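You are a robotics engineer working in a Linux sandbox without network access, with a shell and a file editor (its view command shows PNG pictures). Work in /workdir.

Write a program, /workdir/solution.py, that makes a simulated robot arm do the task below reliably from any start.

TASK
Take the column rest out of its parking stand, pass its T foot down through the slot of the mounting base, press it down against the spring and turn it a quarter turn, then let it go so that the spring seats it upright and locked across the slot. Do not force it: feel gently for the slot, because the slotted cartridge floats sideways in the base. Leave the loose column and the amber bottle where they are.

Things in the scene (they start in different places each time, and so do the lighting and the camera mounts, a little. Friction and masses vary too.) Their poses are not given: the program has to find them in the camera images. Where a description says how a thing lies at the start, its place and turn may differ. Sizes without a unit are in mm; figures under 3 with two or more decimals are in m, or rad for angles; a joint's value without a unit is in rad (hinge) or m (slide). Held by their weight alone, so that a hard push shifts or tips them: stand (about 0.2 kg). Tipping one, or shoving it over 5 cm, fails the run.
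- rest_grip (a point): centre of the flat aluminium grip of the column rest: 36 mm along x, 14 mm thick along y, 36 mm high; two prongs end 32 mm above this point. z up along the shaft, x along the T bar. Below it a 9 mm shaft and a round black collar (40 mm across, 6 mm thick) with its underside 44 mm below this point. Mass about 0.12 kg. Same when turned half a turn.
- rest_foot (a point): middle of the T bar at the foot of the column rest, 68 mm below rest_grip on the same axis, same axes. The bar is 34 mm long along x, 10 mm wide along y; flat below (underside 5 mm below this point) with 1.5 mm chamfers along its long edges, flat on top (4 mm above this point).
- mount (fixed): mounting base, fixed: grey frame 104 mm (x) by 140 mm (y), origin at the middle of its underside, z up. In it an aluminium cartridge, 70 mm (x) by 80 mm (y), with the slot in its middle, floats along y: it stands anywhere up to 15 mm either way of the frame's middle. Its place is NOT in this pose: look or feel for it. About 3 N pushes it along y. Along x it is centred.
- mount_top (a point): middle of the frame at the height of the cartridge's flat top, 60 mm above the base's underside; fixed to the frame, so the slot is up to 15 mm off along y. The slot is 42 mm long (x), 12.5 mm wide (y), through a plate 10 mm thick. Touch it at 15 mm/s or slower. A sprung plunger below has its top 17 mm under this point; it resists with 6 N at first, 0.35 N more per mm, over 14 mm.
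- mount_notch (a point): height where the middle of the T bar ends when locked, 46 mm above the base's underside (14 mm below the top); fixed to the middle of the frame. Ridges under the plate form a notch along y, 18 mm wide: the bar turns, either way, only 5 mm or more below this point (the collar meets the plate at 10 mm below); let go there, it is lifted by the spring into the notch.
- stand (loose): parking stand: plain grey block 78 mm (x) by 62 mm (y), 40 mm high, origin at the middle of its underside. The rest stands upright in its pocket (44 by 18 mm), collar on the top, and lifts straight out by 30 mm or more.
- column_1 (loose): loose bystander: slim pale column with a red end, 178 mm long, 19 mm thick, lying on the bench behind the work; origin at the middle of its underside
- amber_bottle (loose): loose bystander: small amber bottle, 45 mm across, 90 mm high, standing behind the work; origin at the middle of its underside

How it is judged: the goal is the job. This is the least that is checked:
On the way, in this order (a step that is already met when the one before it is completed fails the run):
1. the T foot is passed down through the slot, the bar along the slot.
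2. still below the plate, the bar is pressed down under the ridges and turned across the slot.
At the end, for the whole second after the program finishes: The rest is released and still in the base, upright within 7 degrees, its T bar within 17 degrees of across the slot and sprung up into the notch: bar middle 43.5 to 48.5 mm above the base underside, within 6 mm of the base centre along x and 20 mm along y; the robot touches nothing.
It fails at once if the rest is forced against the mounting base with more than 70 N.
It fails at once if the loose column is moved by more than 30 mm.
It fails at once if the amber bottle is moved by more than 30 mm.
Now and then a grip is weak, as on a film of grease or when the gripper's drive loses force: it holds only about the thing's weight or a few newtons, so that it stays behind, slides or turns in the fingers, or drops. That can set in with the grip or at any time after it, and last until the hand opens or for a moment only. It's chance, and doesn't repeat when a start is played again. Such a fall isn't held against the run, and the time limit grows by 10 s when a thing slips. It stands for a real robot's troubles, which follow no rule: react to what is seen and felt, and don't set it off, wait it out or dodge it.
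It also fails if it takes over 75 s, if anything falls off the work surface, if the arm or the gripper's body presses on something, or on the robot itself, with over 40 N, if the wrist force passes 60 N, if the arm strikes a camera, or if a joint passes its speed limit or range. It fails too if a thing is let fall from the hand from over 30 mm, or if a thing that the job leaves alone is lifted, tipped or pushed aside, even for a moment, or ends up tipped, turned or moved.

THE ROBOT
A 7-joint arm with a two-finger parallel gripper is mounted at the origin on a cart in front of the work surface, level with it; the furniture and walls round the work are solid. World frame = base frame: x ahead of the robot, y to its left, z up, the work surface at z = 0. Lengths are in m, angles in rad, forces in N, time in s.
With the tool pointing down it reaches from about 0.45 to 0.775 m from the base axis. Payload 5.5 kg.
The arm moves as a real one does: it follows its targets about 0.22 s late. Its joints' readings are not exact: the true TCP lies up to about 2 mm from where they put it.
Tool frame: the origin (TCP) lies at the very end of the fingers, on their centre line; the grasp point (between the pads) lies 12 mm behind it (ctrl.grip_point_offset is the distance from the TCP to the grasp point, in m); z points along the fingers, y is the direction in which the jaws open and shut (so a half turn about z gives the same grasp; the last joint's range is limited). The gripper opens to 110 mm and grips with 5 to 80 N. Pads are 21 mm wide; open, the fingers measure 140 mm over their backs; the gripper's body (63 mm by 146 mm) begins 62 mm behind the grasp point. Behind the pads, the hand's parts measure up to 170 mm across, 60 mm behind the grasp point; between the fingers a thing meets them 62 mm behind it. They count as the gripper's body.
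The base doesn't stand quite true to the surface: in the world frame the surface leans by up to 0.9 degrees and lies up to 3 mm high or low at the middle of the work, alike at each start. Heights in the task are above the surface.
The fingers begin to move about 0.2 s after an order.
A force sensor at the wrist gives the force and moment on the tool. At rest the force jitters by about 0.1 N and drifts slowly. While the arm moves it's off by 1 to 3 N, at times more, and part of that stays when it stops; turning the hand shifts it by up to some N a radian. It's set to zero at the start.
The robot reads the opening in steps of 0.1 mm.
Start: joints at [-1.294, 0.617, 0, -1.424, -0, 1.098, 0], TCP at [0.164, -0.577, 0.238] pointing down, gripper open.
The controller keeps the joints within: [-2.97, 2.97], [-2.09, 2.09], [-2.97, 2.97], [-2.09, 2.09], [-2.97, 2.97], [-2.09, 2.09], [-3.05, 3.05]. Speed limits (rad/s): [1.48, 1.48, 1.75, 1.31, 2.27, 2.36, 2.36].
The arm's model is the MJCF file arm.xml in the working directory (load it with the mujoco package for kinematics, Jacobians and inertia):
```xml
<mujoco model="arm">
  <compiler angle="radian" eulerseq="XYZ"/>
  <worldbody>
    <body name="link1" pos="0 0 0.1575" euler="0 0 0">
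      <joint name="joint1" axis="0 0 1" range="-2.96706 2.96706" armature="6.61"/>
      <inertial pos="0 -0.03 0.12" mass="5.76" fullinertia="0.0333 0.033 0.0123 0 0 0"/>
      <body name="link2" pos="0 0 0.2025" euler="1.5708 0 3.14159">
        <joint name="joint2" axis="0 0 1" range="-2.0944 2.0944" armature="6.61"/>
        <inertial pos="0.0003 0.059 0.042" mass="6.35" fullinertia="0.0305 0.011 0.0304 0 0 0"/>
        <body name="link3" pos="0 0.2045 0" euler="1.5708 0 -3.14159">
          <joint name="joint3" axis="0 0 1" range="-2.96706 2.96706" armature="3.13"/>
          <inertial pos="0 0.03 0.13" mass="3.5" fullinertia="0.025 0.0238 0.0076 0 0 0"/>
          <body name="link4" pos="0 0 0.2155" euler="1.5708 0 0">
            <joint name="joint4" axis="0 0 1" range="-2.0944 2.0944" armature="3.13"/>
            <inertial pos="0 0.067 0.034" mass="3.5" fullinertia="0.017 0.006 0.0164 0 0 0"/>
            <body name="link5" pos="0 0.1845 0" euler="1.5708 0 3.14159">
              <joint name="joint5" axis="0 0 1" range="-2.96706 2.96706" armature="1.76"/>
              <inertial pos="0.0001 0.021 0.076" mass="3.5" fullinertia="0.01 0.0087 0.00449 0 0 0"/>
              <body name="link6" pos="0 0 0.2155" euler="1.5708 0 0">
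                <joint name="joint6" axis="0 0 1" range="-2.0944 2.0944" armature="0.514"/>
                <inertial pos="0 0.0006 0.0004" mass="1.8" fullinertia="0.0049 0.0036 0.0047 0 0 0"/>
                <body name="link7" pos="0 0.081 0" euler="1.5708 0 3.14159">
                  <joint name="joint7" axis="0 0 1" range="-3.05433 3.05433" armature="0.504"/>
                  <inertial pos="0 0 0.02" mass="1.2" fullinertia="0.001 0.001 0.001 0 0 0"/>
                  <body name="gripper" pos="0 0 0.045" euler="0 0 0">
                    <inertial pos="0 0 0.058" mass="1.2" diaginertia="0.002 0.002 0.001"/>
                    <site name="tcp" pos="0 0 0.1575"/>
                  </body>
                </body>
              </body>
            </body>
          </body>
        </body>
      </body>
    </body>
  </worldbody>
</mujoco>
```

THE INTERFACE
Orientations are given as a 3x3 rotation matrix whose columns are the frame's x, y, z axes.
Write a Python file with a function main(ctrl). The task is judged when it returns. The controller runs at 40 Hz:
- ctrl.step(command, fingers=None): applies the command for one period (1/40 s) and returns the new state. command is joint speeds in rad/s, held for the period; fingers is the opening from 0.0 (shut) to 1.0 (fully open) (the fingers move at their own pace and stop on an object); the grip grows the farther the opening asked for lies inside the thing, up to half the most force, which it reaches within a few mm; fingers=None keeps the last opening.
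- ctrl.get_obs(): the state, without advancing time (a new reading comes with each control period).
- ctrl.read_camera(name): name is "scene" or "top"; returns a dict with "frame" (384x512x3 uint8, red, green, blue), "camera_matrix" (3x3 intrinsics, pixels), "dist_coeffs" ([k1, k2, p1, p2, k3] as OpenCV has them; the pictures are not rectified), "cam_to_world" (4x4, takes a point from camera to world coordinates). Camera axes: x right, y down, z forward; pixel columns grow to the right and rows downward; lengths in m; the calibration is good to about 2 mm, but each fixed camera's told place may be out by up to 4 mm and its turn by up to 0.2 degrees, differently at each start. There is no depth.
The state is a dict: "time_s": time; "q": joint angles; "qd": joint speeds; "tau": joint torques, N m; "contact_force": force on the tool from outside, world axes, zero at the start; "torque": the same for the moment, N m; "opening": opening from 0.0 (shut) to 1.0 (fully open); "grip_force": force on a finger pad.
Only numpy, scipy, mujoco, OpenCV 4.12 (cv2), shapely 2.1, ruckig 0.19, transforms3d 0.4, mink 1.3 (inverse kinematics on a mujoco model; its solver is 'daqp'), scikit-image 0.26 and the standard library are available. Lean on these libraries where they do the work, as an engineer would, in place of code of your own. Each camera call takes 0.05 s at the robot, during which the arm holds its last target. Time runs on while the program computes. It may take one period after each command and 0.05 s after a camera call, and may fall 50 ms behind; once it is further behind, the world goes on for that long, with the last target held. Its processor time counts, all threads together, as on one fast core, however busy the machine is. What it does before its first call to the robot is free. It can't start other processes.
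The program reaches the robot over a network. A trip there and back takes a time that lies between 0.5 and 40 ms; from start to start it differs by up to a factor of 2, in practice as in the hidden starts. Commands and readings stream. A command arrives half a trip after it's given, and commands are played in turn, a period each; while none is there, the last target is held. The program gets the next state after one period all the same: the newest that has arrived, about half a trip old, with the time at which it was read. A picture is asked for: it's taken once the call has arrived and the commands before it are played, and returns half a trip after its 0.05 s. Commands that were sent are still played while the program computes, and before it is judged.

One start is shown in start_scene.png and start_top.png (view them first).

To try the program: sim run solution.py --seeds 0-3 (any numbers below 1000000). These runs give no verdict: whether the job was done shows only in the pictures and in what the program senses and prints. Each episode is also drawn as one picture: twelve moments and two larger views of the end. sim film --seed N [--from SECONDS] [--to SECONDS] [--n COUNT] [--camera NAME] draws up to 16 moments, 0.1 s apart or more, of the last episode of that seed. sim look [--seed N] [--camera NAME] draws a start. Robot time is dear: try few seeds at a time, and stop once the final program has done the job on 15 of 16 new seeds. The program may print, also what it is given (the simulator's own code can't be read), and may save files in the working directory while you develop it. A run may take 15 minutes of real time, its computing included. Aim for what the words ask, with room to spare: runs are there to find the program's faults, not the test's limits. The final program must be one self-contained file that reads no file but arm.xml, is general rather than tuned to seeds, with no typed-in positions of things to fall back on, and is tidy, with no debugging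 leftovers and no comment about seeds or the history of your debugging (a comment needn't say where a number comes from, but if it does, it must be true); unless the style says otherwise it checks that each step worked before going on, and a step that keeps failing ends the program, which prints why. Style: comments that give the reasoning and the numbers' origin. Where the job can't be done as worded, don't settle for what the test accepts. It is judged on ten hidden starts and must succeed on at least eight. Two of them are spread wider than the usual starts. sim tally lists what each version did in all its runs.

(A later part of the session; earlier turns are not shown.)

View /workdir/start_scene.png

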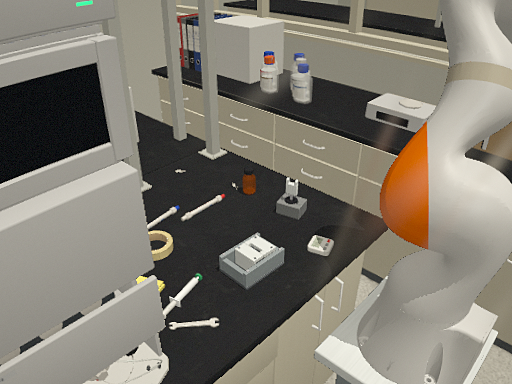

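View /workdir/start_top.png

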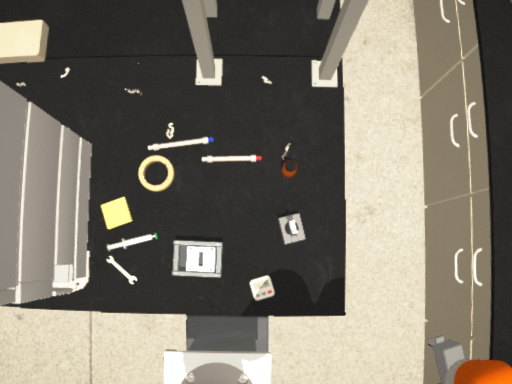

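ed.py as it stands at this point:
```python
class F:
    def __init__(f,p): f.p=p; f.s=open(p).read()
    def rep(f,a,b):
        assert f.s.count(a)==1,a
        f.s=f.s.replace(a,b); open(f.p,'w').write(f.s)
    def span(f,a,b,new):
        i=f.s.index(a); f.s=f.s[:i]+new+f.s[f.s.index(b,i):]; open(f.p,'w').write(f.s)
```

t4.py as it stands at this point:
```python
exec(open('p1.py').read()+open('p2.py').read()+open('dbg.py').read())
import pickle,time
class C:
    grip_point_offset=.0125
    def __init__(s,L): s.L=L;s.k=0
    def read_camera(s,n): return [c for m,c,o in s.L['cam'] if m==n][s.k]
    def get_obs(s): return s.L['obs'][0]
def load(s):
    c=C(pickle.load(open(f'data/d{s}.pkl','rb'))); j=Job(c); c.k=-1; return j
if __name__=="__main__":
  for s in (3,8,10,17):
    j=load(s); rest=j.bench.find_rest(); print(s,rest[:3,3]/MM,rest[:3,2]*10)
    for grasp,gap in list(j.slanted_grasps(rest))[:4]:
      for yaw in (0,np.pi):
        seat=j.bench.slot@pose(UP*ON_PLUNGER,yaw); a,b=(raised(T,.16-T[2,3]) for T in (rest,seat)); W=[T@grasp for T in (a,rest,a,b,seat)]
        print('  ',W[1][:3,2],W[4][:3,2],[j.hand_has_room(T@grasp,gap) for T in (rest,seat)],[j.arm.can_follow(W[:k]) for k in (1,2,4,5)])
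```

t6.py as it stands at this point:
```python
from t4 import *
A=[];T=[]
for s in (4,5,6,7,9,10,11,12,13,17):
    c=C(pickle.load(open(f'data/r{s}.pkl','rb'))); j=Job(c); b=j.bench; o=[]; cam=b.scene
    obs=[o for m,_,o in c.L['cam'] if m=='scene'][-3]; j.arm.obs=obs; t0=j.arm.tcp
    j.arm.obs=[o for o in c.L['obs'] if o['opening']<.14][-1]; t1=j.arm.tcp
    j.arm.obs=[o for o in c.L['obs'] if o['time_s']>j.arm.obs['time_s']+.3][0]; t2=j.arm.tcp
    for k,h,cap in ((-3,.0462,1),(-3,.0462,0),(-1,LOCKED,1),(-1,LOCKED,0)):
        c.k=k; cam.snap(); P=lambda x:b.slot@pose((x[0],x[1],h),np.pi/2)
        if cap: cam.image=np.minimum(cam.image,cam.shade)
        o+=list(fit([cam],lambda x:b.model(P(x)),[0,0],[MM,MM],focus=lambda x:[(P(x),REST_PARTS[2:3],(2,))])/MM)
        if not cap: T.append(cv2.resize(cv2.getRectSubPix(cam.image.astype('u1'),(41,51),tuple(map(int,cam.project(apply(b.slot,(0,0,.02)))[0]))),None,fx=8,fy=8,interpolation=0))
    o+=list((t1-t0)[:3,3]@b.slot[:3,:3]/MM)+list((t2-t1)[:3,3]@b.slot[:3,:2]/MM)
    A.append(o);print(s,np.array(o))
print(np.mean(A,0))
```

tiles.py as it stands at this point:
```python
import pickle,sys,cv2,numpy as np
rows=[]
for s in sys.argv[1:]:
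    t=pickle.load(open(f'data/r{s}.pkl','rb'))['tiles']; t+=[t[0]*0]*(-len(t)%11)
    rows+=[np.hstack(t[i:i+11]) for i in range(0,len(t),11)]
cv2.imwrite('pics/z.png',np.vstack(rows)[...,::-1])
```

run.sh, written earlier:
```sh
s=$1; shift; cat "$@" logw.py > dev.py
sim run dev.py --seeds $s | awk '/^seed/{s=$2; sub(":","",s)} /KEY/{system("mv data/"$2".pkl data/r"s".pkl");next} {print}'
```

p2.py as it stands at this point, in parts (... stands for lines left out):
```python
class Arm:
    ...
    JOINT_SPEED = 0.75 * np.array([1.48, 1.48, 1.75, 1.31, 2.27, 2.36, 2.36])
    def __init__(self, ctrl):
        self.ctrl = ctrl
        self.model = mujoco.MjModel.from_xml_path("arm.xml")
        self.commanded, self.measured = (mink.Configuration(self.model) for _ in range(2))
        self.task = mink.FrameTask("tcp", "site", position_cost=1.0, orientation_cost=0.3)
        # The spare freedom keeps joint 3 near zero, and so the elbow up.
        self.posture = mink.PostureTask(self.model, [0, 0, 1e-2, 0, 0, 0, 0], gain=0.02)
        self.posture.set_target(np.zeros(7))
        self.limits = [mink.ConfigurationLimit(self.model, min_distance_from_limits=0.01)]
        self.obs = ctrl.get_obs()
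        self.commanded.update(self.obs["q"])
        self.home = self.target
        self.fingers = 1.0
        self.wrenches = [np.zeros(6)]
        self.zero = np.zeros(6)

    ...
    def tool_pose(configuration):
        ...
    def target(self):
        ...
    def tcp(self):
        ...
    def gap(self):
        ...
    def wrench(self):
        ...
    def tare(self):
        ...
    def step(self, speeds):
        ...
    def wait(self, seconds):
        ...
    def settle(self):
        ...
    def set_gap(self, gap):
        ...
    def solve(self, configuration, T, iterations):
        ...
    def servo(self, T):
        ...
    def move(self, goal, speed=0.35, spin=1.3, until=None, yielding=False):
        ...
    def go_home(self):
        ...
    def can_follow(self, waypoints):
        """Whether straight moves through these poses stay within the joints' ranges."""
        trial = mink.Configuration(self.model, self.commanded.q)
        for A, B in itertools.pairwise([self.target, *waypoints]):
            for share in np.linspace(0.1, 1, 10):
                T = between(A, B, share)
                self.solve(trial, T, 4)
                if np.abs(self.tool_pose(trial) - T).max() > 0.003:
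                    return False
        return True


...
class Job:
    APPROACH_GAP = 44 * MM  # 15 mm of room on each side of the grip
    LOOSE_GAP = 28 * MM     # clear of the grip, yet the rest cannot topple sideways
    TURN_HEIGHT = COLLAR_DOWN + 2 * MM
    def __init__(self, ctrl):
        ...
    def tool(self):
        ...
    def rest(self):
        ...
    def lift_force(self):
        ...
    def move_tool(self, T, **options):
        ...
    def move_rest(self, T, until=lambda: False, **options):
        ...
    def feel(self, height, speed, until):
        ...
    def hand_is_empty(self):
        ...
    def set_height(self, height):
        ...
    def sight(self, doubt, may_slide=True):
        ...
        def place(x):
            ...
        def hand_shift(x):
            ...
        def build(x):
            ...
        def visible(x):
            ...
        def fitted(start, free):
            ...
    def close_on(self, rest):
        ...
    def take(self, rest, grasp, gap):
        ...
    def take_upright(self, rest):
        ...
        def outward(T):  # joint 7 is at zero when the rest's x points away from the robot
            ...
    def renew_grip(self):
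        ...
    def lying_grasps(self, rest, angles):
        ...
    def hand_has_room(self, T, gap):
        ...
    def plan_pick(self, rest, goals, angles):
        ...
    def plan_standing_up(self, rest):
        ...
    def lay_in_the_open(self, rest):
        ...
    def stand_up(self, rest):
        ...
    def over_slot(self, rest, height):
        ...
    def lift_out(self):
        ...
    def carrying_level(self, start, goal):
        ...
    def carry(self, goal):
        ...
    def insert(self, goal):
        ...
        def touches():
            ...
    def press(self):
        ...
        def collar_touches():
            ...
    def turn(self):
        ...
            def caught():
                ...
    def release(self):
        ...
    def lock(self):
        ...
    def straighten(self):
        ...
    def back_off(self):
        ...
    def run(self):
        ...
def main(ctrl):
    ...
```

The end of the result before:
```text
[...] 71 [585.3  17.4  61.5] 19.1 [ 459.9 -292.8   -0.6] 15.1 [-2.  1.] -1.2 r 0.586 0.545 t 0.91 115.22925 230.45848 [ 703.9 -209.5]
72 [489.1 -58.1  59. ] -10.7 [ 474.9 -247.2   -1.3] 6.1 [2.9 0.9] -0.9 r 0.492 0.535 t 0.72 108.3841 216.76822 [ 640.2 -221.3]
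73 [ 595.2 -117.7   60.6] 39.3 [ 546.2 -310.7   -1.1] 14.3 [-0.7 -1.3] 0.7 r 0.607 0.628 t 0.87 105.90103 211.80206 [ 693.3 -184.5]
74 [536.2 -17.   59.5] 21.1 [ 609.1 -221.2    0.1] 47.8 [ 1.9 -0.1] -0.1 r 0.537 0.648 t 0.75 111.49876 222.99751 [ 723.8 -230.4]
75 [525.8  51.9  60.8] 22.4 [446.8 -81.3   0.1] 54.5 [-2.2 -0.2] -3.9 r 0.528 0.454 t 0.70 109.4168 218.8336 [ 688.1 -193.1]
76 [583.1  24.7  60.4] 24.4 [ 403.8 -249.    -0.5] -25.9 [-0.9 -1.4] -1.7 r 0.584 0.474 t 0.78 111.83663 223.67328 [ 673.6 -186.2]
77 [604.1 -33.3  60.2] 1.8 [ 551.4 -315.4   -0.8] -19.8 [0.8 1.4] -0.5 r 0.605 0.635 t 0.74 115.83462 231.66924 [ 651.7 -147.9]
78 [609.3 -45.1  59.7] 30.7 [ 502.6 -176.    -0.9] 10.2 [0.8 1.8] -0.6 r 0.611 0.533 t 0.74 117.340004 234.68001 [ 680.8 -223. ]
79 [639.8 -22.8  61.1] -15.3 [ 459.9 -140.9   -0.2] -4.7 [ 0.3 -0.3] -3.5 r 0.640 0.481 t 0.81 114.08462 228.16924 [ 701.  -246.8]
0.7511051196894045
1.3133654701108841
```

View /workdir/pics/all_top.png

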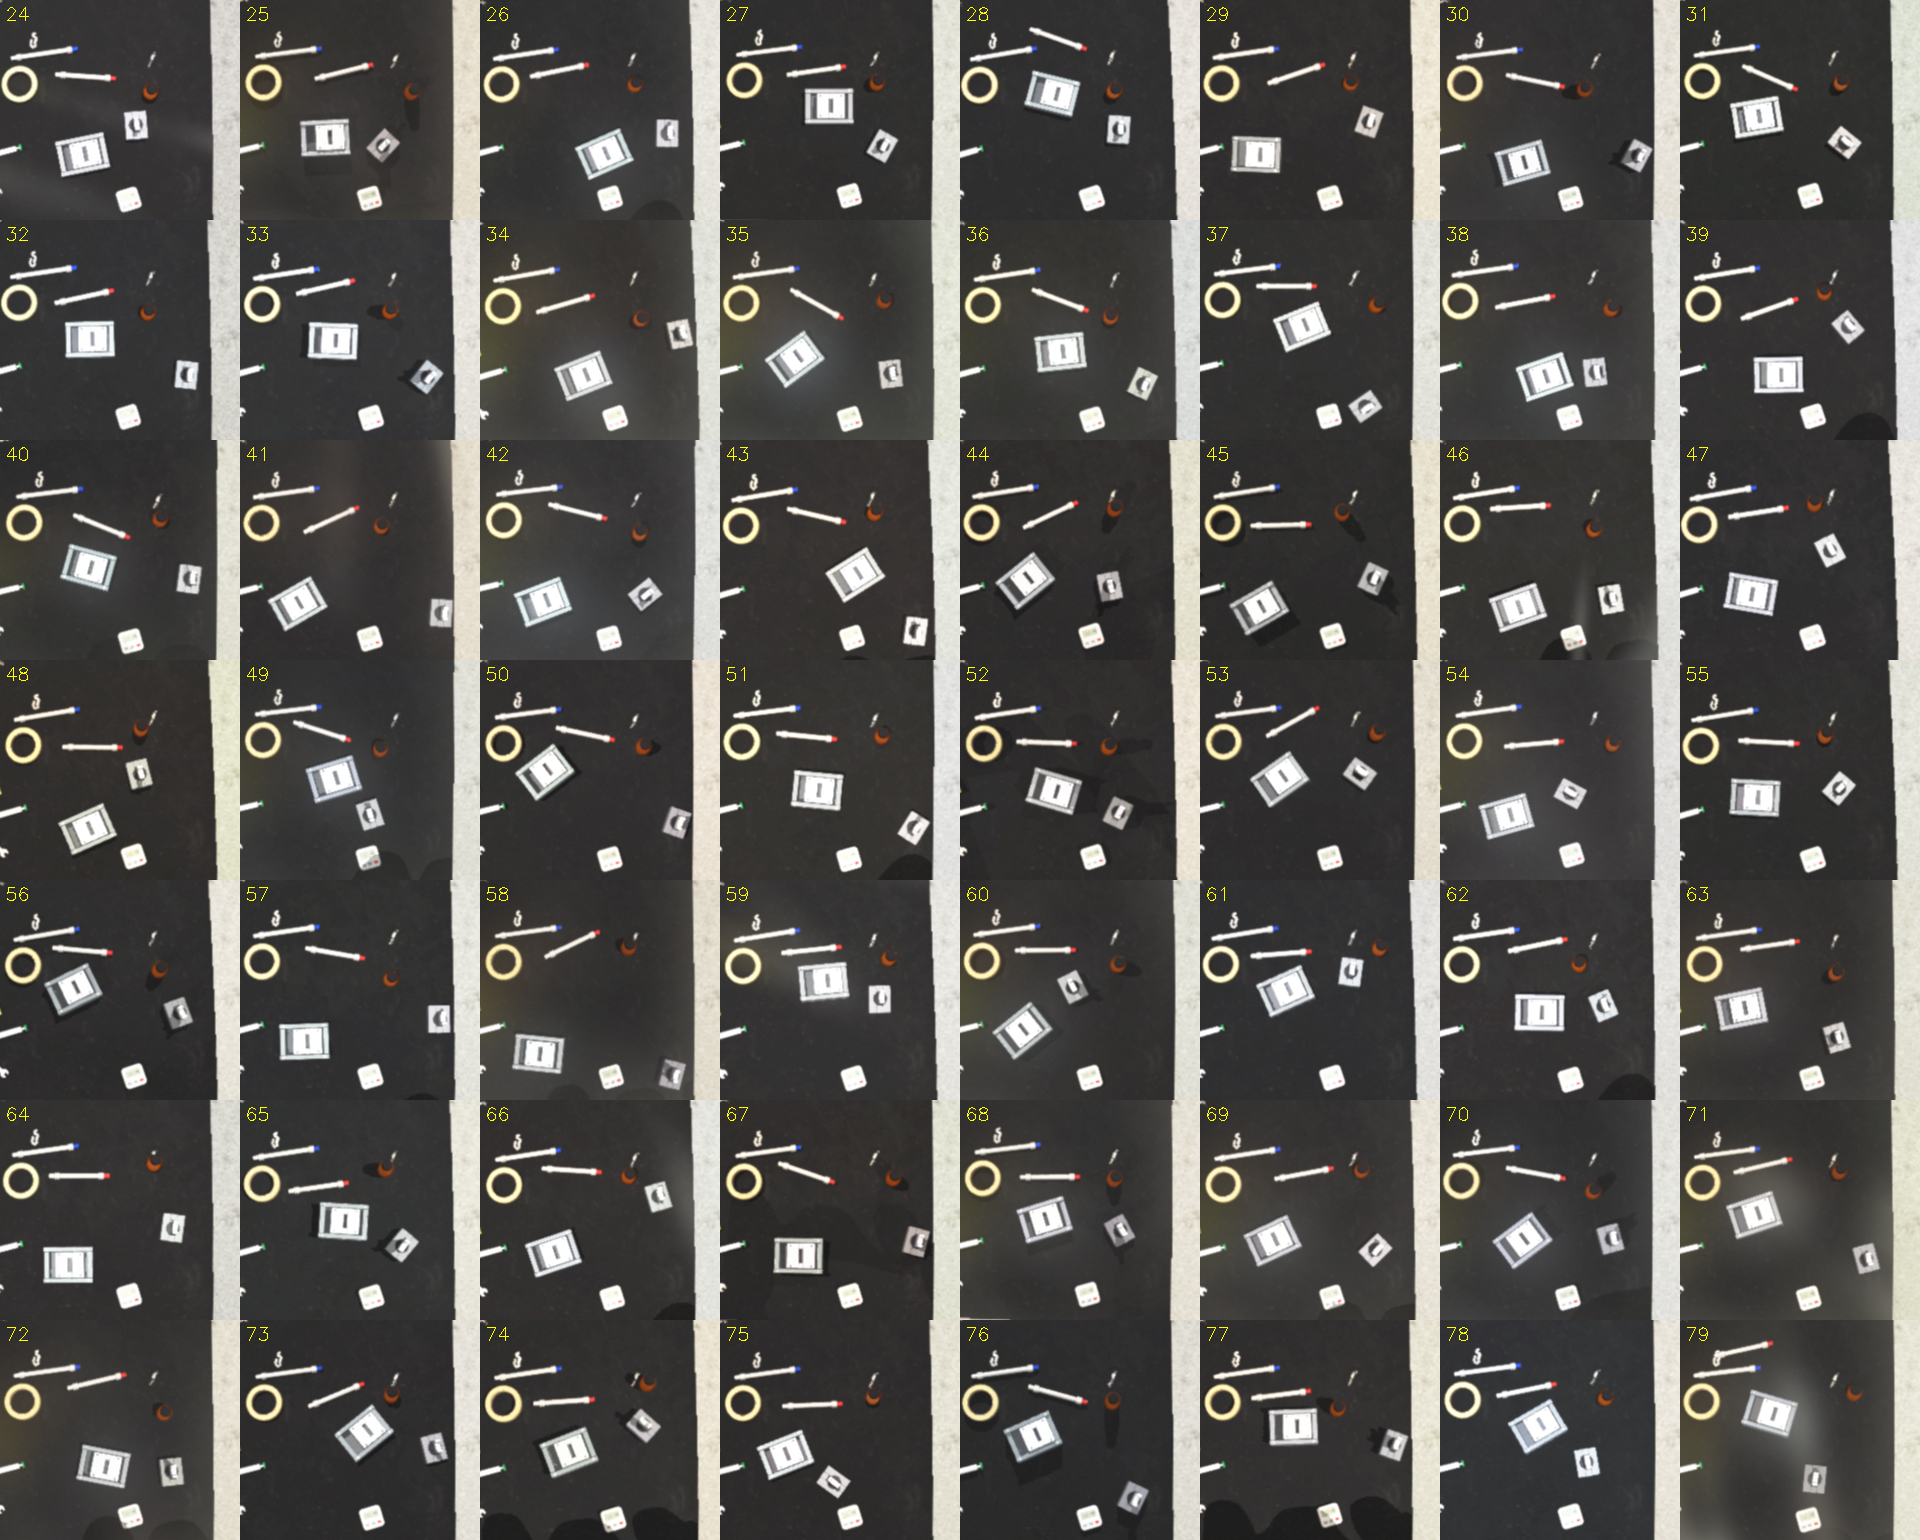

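```bash
cd /workdir; python - <<'E'
from ed import F
f=F('p2.py')
f.rep('        self.task = mink.FrameTask("tcp", "site", position_cost=1.0, orientation_cost=0.3)','        # At the edge of its reach the tool leans a little rather than leave its place.\n        self.task = mink.FrameTask("tcp", "site", position_cost=1.0, orientation_cost=0.08)')
f.rep("                if np.abs(self.tool_pose(trial) - T).max() > 0.003:","                miss = np.abs(self.tool_pose(trial) - T)\n                if miss[:3, 3].max() > 2 * MM or miss[:3, :3].max() > 2.5 * DEG:")
E
sh run.sh 58,14,20,41,79 p1.py p2.py dbg.py | grep -v "drawn"; sh run.sh 3,8 p1.py p2.py dbg.py drop.py | grep -v "^    turn"
```

```text
seed 58: ran (2.61 s, 0.98 s of it while the program computed)
  peaks (forces smoothed over 0.04 s; joint_speed as a share of its limit): {'wrist_N': 0.03, 'joint_speed': 0.0}
  printed:
    stopped: the rest or the slot is out of reach
seed 14: ran (44.35 s, 3.32 s of it while the program computed)
  peaks (forces smoothed over 0.04 s; joint_speed as a share of its limit): {'wrist_N': 14.69, 'joint_speed': 0.65}
  printed:
    sight t=5.7 [ 0.9  3.5 -0.1  0.3  0.1] 
    sight t=6.7 [ 0.1  0.6 -0.1  0.1  0. ] [-0.   0.  -0.  -0.6  2.2  0. ] 4 
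    sight t=9.8 [-0.5 -1.3  0.   0.5  0.2] [-1.2 -1.2 -0.  -0.4 -0.4 -0.2] -1 
    sight t=12.1 [ 0.7 -0.8  0.1  0.2 -0.1] [ 0.7 -0.9  0.   0.  -0.5 -0.5] 1 
    insert True [0. 0. 0.] [-0.3 -0.3  8.6] -1.5
    insert True [-0.  -2.5  0. ] [ 0.2 -0.2  6.2] -3.0
    sight t=19.6 [-1.9  1.8 -0.1 -0.2 -0.7] 
    insert False [-0.  -2.5  0. ] [ 0.2 -0.   0.2] -6.0
    sight t=23.9 [-0.1  0.  -0.  -0.  -0.1] [ 0.1 -0.2  0.1 -0.1  0.4  0. ] 0 
    press True 1.3 [-2.2  0.  15.1  0.1  0.7  0. ]
    sight t=30.1 [ 0.3 -0.3  0.1  0.1 -0.2] [ 1.1 -1.4  0.  -0.3  0.7  0. ] 1 
    sight t=32.0 [-0.  -0.   0.  -0.2  0.2] 
    turn [ 0.1 -3.2 46.3] [-0.  -0.5  9.6 -0.1  0.1  0. ]
    sight t=33.7 [-0.7  0.2 -0.   0.1  0.1] 
    turn [-0.3 -2.6 46.3] [-0.7 -1.2  9.2 -0.   0.1 -0. ]
    sight t=35.5 [-0.1  0.1 -0.   0.4 -0.3] 
    turn [ 0.2 -2.7 46.3] [-2.2  1.   9.4  0.6  0.4  0. ]
    release 9.368726217142163 [-2.3  1.9  6.4  0.7  0.4 -0. ]
    find [951. 784. 766. 753. 721.] [950.]
    found t=41.7 [  2.   -2.4 -14.5] [0.3 2.3]
    done: the rest is seen upright and locked across the slot
seed 20: ran (43.37 s, 3.54 s of it while the program computed)
  peaks (forces smoothed over 0.04 s; joint_speed as a share of its limit): {'wrist_N': 14.94, 'joint_speed': 0.65}
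  printed:
    sight t=6.0 [-0.5 -2.5  0.  -0.   0.3] 
    sight t=7.0 [-0.  -0.2  0.1  0.   0. ] [-0.1  0.  -0.   0.3 -0.7  0. ] 1 
    sight t=9.6 [ 1.6 -3.   0.2  2.1 -0.1] [-1.  -3.1  0.1 -1.7 -1.1 -1. ] -1 
    sight t=11.1 [ 0.4 -1.1  0.   0.7  0.1] [-1.  -0.6 -0.   0.1 -1.2 -3.9] 6 
    insert True [0. 0. 0.] [0.3 0.6 7.4] -0.8
    insert True [0.  2.5 0. ] [-0.3 -0.   9. ] -0.8
    insert False [ 0.  -2.5  0. ] [-0.3  0.3 -0.6] -6.0
    sight t=21.9 [0.5 0.1 0.  0.2 0. ] [ 0.   0.3 -0.  -0.5 -0.5  0. ] 3 
    press True -0.8 [-2.   1.2 15.3  0.1  0.6 -0. ]
    sight t=29.2 [-0.2  0.2 -0.1  0.5 -0. ] [-0.1 -0.7  0.  -0.8  1.   0. ] 2 
    sight t=31.1 [-0.2  0.9 -0.  -1.   0.9] 
    turn [ 0.3 -1.4 46.2] [-0.   2.9  8.7 -0.1  0.1 -0. ]
    sight t=33.0 [-0.3 -0.8 -0.  -0.2 -0.6] 
    turn [-0.3 -3.  46.2] [ 1.6  5.6  8.9  0.1  0.2 -0.1]
    sight t=34.8 [-0.1 -0.2 -0.   0.3  0.2] 
    turn [ 0.  -2.4 46.2] [ 3.9  6.6  9.2  0.   0.2 -0.1]
    release 8.972075065510102 [ 4.3  6.2  7.  -0.2  0.1 -0.1]
    find [1135.  862.  784.  758.  718.] [1150.]
    found t=40.9 [  0.7   1.1 -13.4] [0.3 1.9]
    done: the rest is seen upright and locked across the slot
seed 41: ran (53.2 s, 3.74 s of it while the program computed)
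  peaks (forces smoothed over 0.04 s; joint_speed as a share of its limit): {'wrist_N': 20.99, 'joint_speed': 0.68}
  printed:
    sight t=6.1 [ 0.7 -1.3  0.1  0.  -1. ] 
    sight t=7.1 [-0.   0.3 -0.  -0.  -0. ] [ 0.   0.   0.  -0.2  0.8  0. ] 1 
    sight t=10.2 [ 0.7  0.1  0.   1.6 -0.2] [-1.2 -1.5 -0.  -2.4  0.3 -1.6] 5 
    sight t=11.7 [ 0.7 -0.4  0.   1.3  0.2] [-0.9 -1.3 -0.  -1.5 -0.3 -1.4] 3 
    insert True [0. 0. 0.] [-0.2 -0.1 11.5] -0.8
    insert True [-0.  -2.5  0. ] [ 0.1 -0.7  8.5] -2.3
    insert True [-0.   2.5  0. ] [-0.4 -0.1 12.1] -0.8
    insert True [-4. -0.  0.] [-0.1  0.1 12.1] -0.8
    insert True [ 4. -0.  0.] [-0.4 -0.  12.8] -0.8
    insert False [-0. -5.  0.] [0.2 0.4 0.2] -6.0
    sight t=31.1 [ 0.4 -0.2  0.   0.2  0. ] [-0.3 -0.2 -0.  -0.6 -0.4  0. ] -1 
    press True -0.9 [-3.7 -0.2 18.8 -0.1  0.7 -0. ]
    sight t=38.3 [-0.3  0.7 -0.   0.2 -0. ] [ 0.4  0.8 -0.   0.6  0.3  0. ] 4 
    sight t=40.2 [ 0.1 -0.5 -0.1  1.   0.2] 
    turn [ 0.  -5.2 46.1] [-0.7  0.4  9.2  0.   0.   0. ]
    sight t=42.0 [ 0.3 -0.2 -0.   0.2  0.8] 
    turn [ 0.3 -5.  46.1] [-1.7  0.1  9.4 -0.   0.1  0. ]
    sight t=43.7 [-0.3 -0.7 -0.   0.6  0.1] 
    turn [-0.5 -5.2 46.1] [-1.5  0.3  9.5  0.   0.2  0. ]
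    release 9.49006112935419 [-2.2 -0.4  7.  -0.3  0.2  0. ]
    find [1255. 1071.  936.  813.  745.] [1395.]
    found t=50.7 [ -1.   -1.5 -15.1] [1.7 0.5]
    done: the rest is seen upright and locked across the slot
seed 79: ran (38.14 s, 3.2 s of it while the program computed)
  peaks (forces smoothed over 0.04 s; joint_speed as a share of its limit): {'wrist_N': 15.26, 'joint_speed': 0.62}
  printed:
    sight t=6.1 [ 0.8  1.9 -0.1  3.4  0.3] 
    sight t=7.1 [ 0.1 -0.4  0.1  0.2 -0. ] [-0.2 -0.5  0.  -0.7  0.   0. ] 0 
    sight t=9.7 [-0.7 -0.9  0.   0.   0.2] [-1.1 -0.5 -0.   0.1 -0.6 -0. ] 0 
    sight t=11.1 [ 0.4 -0.4  0.   0.3  0.1] [ 0.2 -0.4 -0.  -1.2  0.5 -0.2] 2 
    insert False [0. 0. 0.] [ 0.1 -1.4  0.2] -6.0
    sight t=16.5 [ 0.2 -0.3  0.   0.1  0.2] [-0.1 -0.1 -0.1 -0.3 -1.5  0. ] 7 
    press True 0.0 [-3.  -0.4 15.1 -0.2  0.5  0. ]
    sight t=23.4 [-0.   0.1 -0.1 -0.3  0.3] [-0.9  1.1 -0.   1.  -1.5  0. ] -1 
    sight t=25.3 [ 0.4  0.1  0.   0.4 -0.5] 
    turn [ 0.7 -0.  46.4] [-1.9 -1.2  9.2 -0.3 -0.2  0. ]
    sight t=27.0 [-0.2  0.8 -0.  -0.1 -0.7] 
    turn [-0.   0.5 46.4] [-3.1 -3.1  9.3 -0.4 -0.2  0. ]
    sight t=28.8 [-0.3 -0.3 -0.1  0.5  0. ] 
    turn [ 0.  -0.4 46.3] [-4.1 -2.5  9.2  0.1 -0.1  0. ]
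    release 9.397378546414188 [-5.1 -3.8  7.  -0.2  0.2  0.1]
    find [1255. 1115. 1050.  979.  796.] [1211.]
    found t=35.5 [  0.9   1.1 -14.7] [2.2 1.1]
    done: the rest is seen upright and locked across the slot
5 run
seed 3: ran (17.45 s, 2.22 s of it while the program computed)
  peaks (forces smoothed over 0.04 s; joint_speed as a share of its limit): {'wrist_N': 2.9, 'joint_speed': 0.71}
  printed:
    sight t=6.1 [ 0.8 -2.   0.  -0.1 -0. ] 
    sight t=7.2 [ 0.3 -0.3  0.1  0.  -0. ] [ 0.1 -0.2  0.  -0.2 -0.5  0. ] 1 
    TEST drop: looking for it
    find [1313.  716.  670.  624.  479.] [1662.]
    found t=15.0 [ -36.3 -138.3  -33.1] [ 40.  100.3]
    stopped: the fallen rest lies where the hand cannot pick it up and right it
seed 8: ran (74.33 s, 2.56 s of it while the program computed)
  peaks (forces smoothed over 0.04 s; joint_speed as a share of its limit): {'wrist_N': 14.24, 'joint_speed': 0.72}
  printed:
    sight t=5.6 [ 0.3 -0.3 -0.   0.2  0.2] 
    sight t=6.6 [ 0.1 -0.1  0.  -0.  -0. ] [ 0.1 -0.1  0.   0.1 -0.1  0. ] 0 
    TEST drop: looking for it
    find [1109.  945.  826.  685.  614.] [1781.]
    found t=13.6 [-156.8 -141.2  -37.7] [ 9.8 95. ]
    sight t=39.3 [-0.2 -0.3 -0.   1.3 -1.3] [ 2.  -2.3  0.1 -0.7  2.9 -6.6] 24 SLIP
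    sight t=40.8 [ 0.6 -1.1  0.1  0.2  0.6] [ 0.1 -0.2  0.  -0.1 -1.  -4. ] 7 SLIP
    insert True [0. 0. 0.] [-0.5  1.3  4.3] -2.0
    insert True [0.  1.5 0. ] [-0.4  0.6  4.1] -2.0
    insert True [0.  2.5 0. ] [-0.8  0.9  4.3] -2.0
    insert True [0. 4. 0.] [-0.2  1.1  4.5] -2.0
    insert True [0.  5.5 0. ] [-0.7  1.2  4.2] -2.0
    insert True [0. 7. 0.] [-0.5  1.   4.5] -2.0
    insert True [0.  8.5 0. ] [-0.6  1.   4.2] -2.1
    insert True [ 0. 10.  0.] [-0.6  0.8  4.3] -2.3
    insert True [ 0.  11.5  0. ] [-0.2  0.9  4.1] -2.6
    insert True [ 0. 13.  0.] [-0.5  1.   4.3] -2.9
    stopped: the slot was not found by feel
seed 3 drawn, picture: /workdir/pics/film_113_3.png
seed 8 drawn, picture: /workdir/pics/film_113_8.png
2 run
```

```bash
cd /workdir; cat > t6.py <<'E'
from t4 import *
A=[]
for s in (4,5,6,7,9,11,12,13,14,20,41,79):
    c=C(pickle.load(open(f'data/r{s}.pkl','rb'))); j=Job(c); b=j.bench; o=[]; cam=b.scene
    m=fit([cam],lambda x:mount_model(b.mount,relative(b.mount,b.slot)[1,3])[:2]+[(b.slot@pose((x[0],x[1],-.06)),[box("slot",42,12.5,60,60)],(2,))],[0,0],[MM,MM],focus=lambda x:[b.mount_model[2]]); o+=list(m/MM)
    for k,h,cap in ((-3,.0462,1),(-3,.0462,0),(-1,LOCKED,0)):
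        c.k=k; cam.snap(); P=lambda x:b.slot@pose((x[0],x[1],h),np.pi/2)
        if cap: cam.image=np.minimum(cam.image,cam.shade)
        def B(x):
            m=b.model(P(x),*(hand_model(P(x)@j.top_grasp,.014,cam.pose) if k==-3 else ((),())))
            return [(T,[disc("collar",x[2],-41-x[3]/2,-41+x[3]/2,16) if p is REST_PARTS[2] else p for p in ps],a) for T,ps,a in m]
        o+=list(fit([cam],B,[0,0,40,6],[MM,MM,1.5,1],focus=lambda x:[(P(x),REST_PARTS[2:3],(2,))])/[MM,MM,1,1])
    A.append(o);print(s,np.array(o))
print(np.mean(A,0))
E
OPENBLAS_NUM_THREADS=1 python t6.py; python tiles.py 41 20 8;  python -c "
import cv2;i=cv2.imread('pics/z.png');cv2.imwrite('pics/z.png',cv2.resize(i[:,328:1000],None,fx=2,fy=2,interpolation=0))"
```

View /workdir/pics/z.png

```text
4 [-0.4  0.1 -1.5  0.8 38.   2.9 -1.4  1.  39.   2.9 -1.4  0.9 38.1  8. ]
5 [ 0.3  0.4 -2.4  1.1 38.7  2.6 -2.3  1.  39.4  3.4 -1.9  2.3 37.9  4.5]
6 [ 0.6  0.8 -0.8 -1.9 37.7  3.3 -0.5 -2.3 38.8  4.1 -1.4 -1.4 38.1  4.1]
7 [ 0.   0.4 -0.9  1.1 38.7  4.4 -0.9  1.  38.9  4.6 -2.3  2.7 37.9  6.3]
9 [-0.1  1.4 -0.5  0.8 38.6  0.5 -0.4  0.8 38.7  1.6 -0.  -0.8 37.1  7.8]
11 [-0.3  2.5 -4.2  0.7 37.2  1.6 -4.   0.6 39.5  2.3 -2.5  0.5 37.5  6. ]
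12 [ 0.2  0.6 -1.3  1.1 37.4  3.1 -1.2  1.2 38.6  3.4 -2.5  2.8 38.   4. ]
13 [-0.2  1.  -0.7  0.7 38.3  2.8 -0.6  0.6 38.6  3.7 -2.3  1.8 37.7  4.8]
14 [ 1.4  1.1 -0.4 -2.4 38.1  2.1 -0.4 -2.2 39.2  2.8 -0.8 -2.9 37.5  6.8]
20 [-0.2  1.2 -1.3  0.  37.5  2.3 -1.5  0.5 38.3  4.9 -0.7 -1.3 38.5  4.4]
41 [ 0.6 -0.2 -1.4 -1.4 39.2  1.3 -1.  -2.7 38.9  2.4 -0.9 -2.3 38.7  3.3]
79 [-0.1 -0.1 -0.5  0.  37.3  2.  -0.5  0.1 38.3  2.8 -0.4  0.2 37.4  7.1]
[ 0.1  0.8 -1.3  0.1 38.   2.4 -1.2 -0.  38.9  3.2 -1.4  0.2 37.9  5.6]
```

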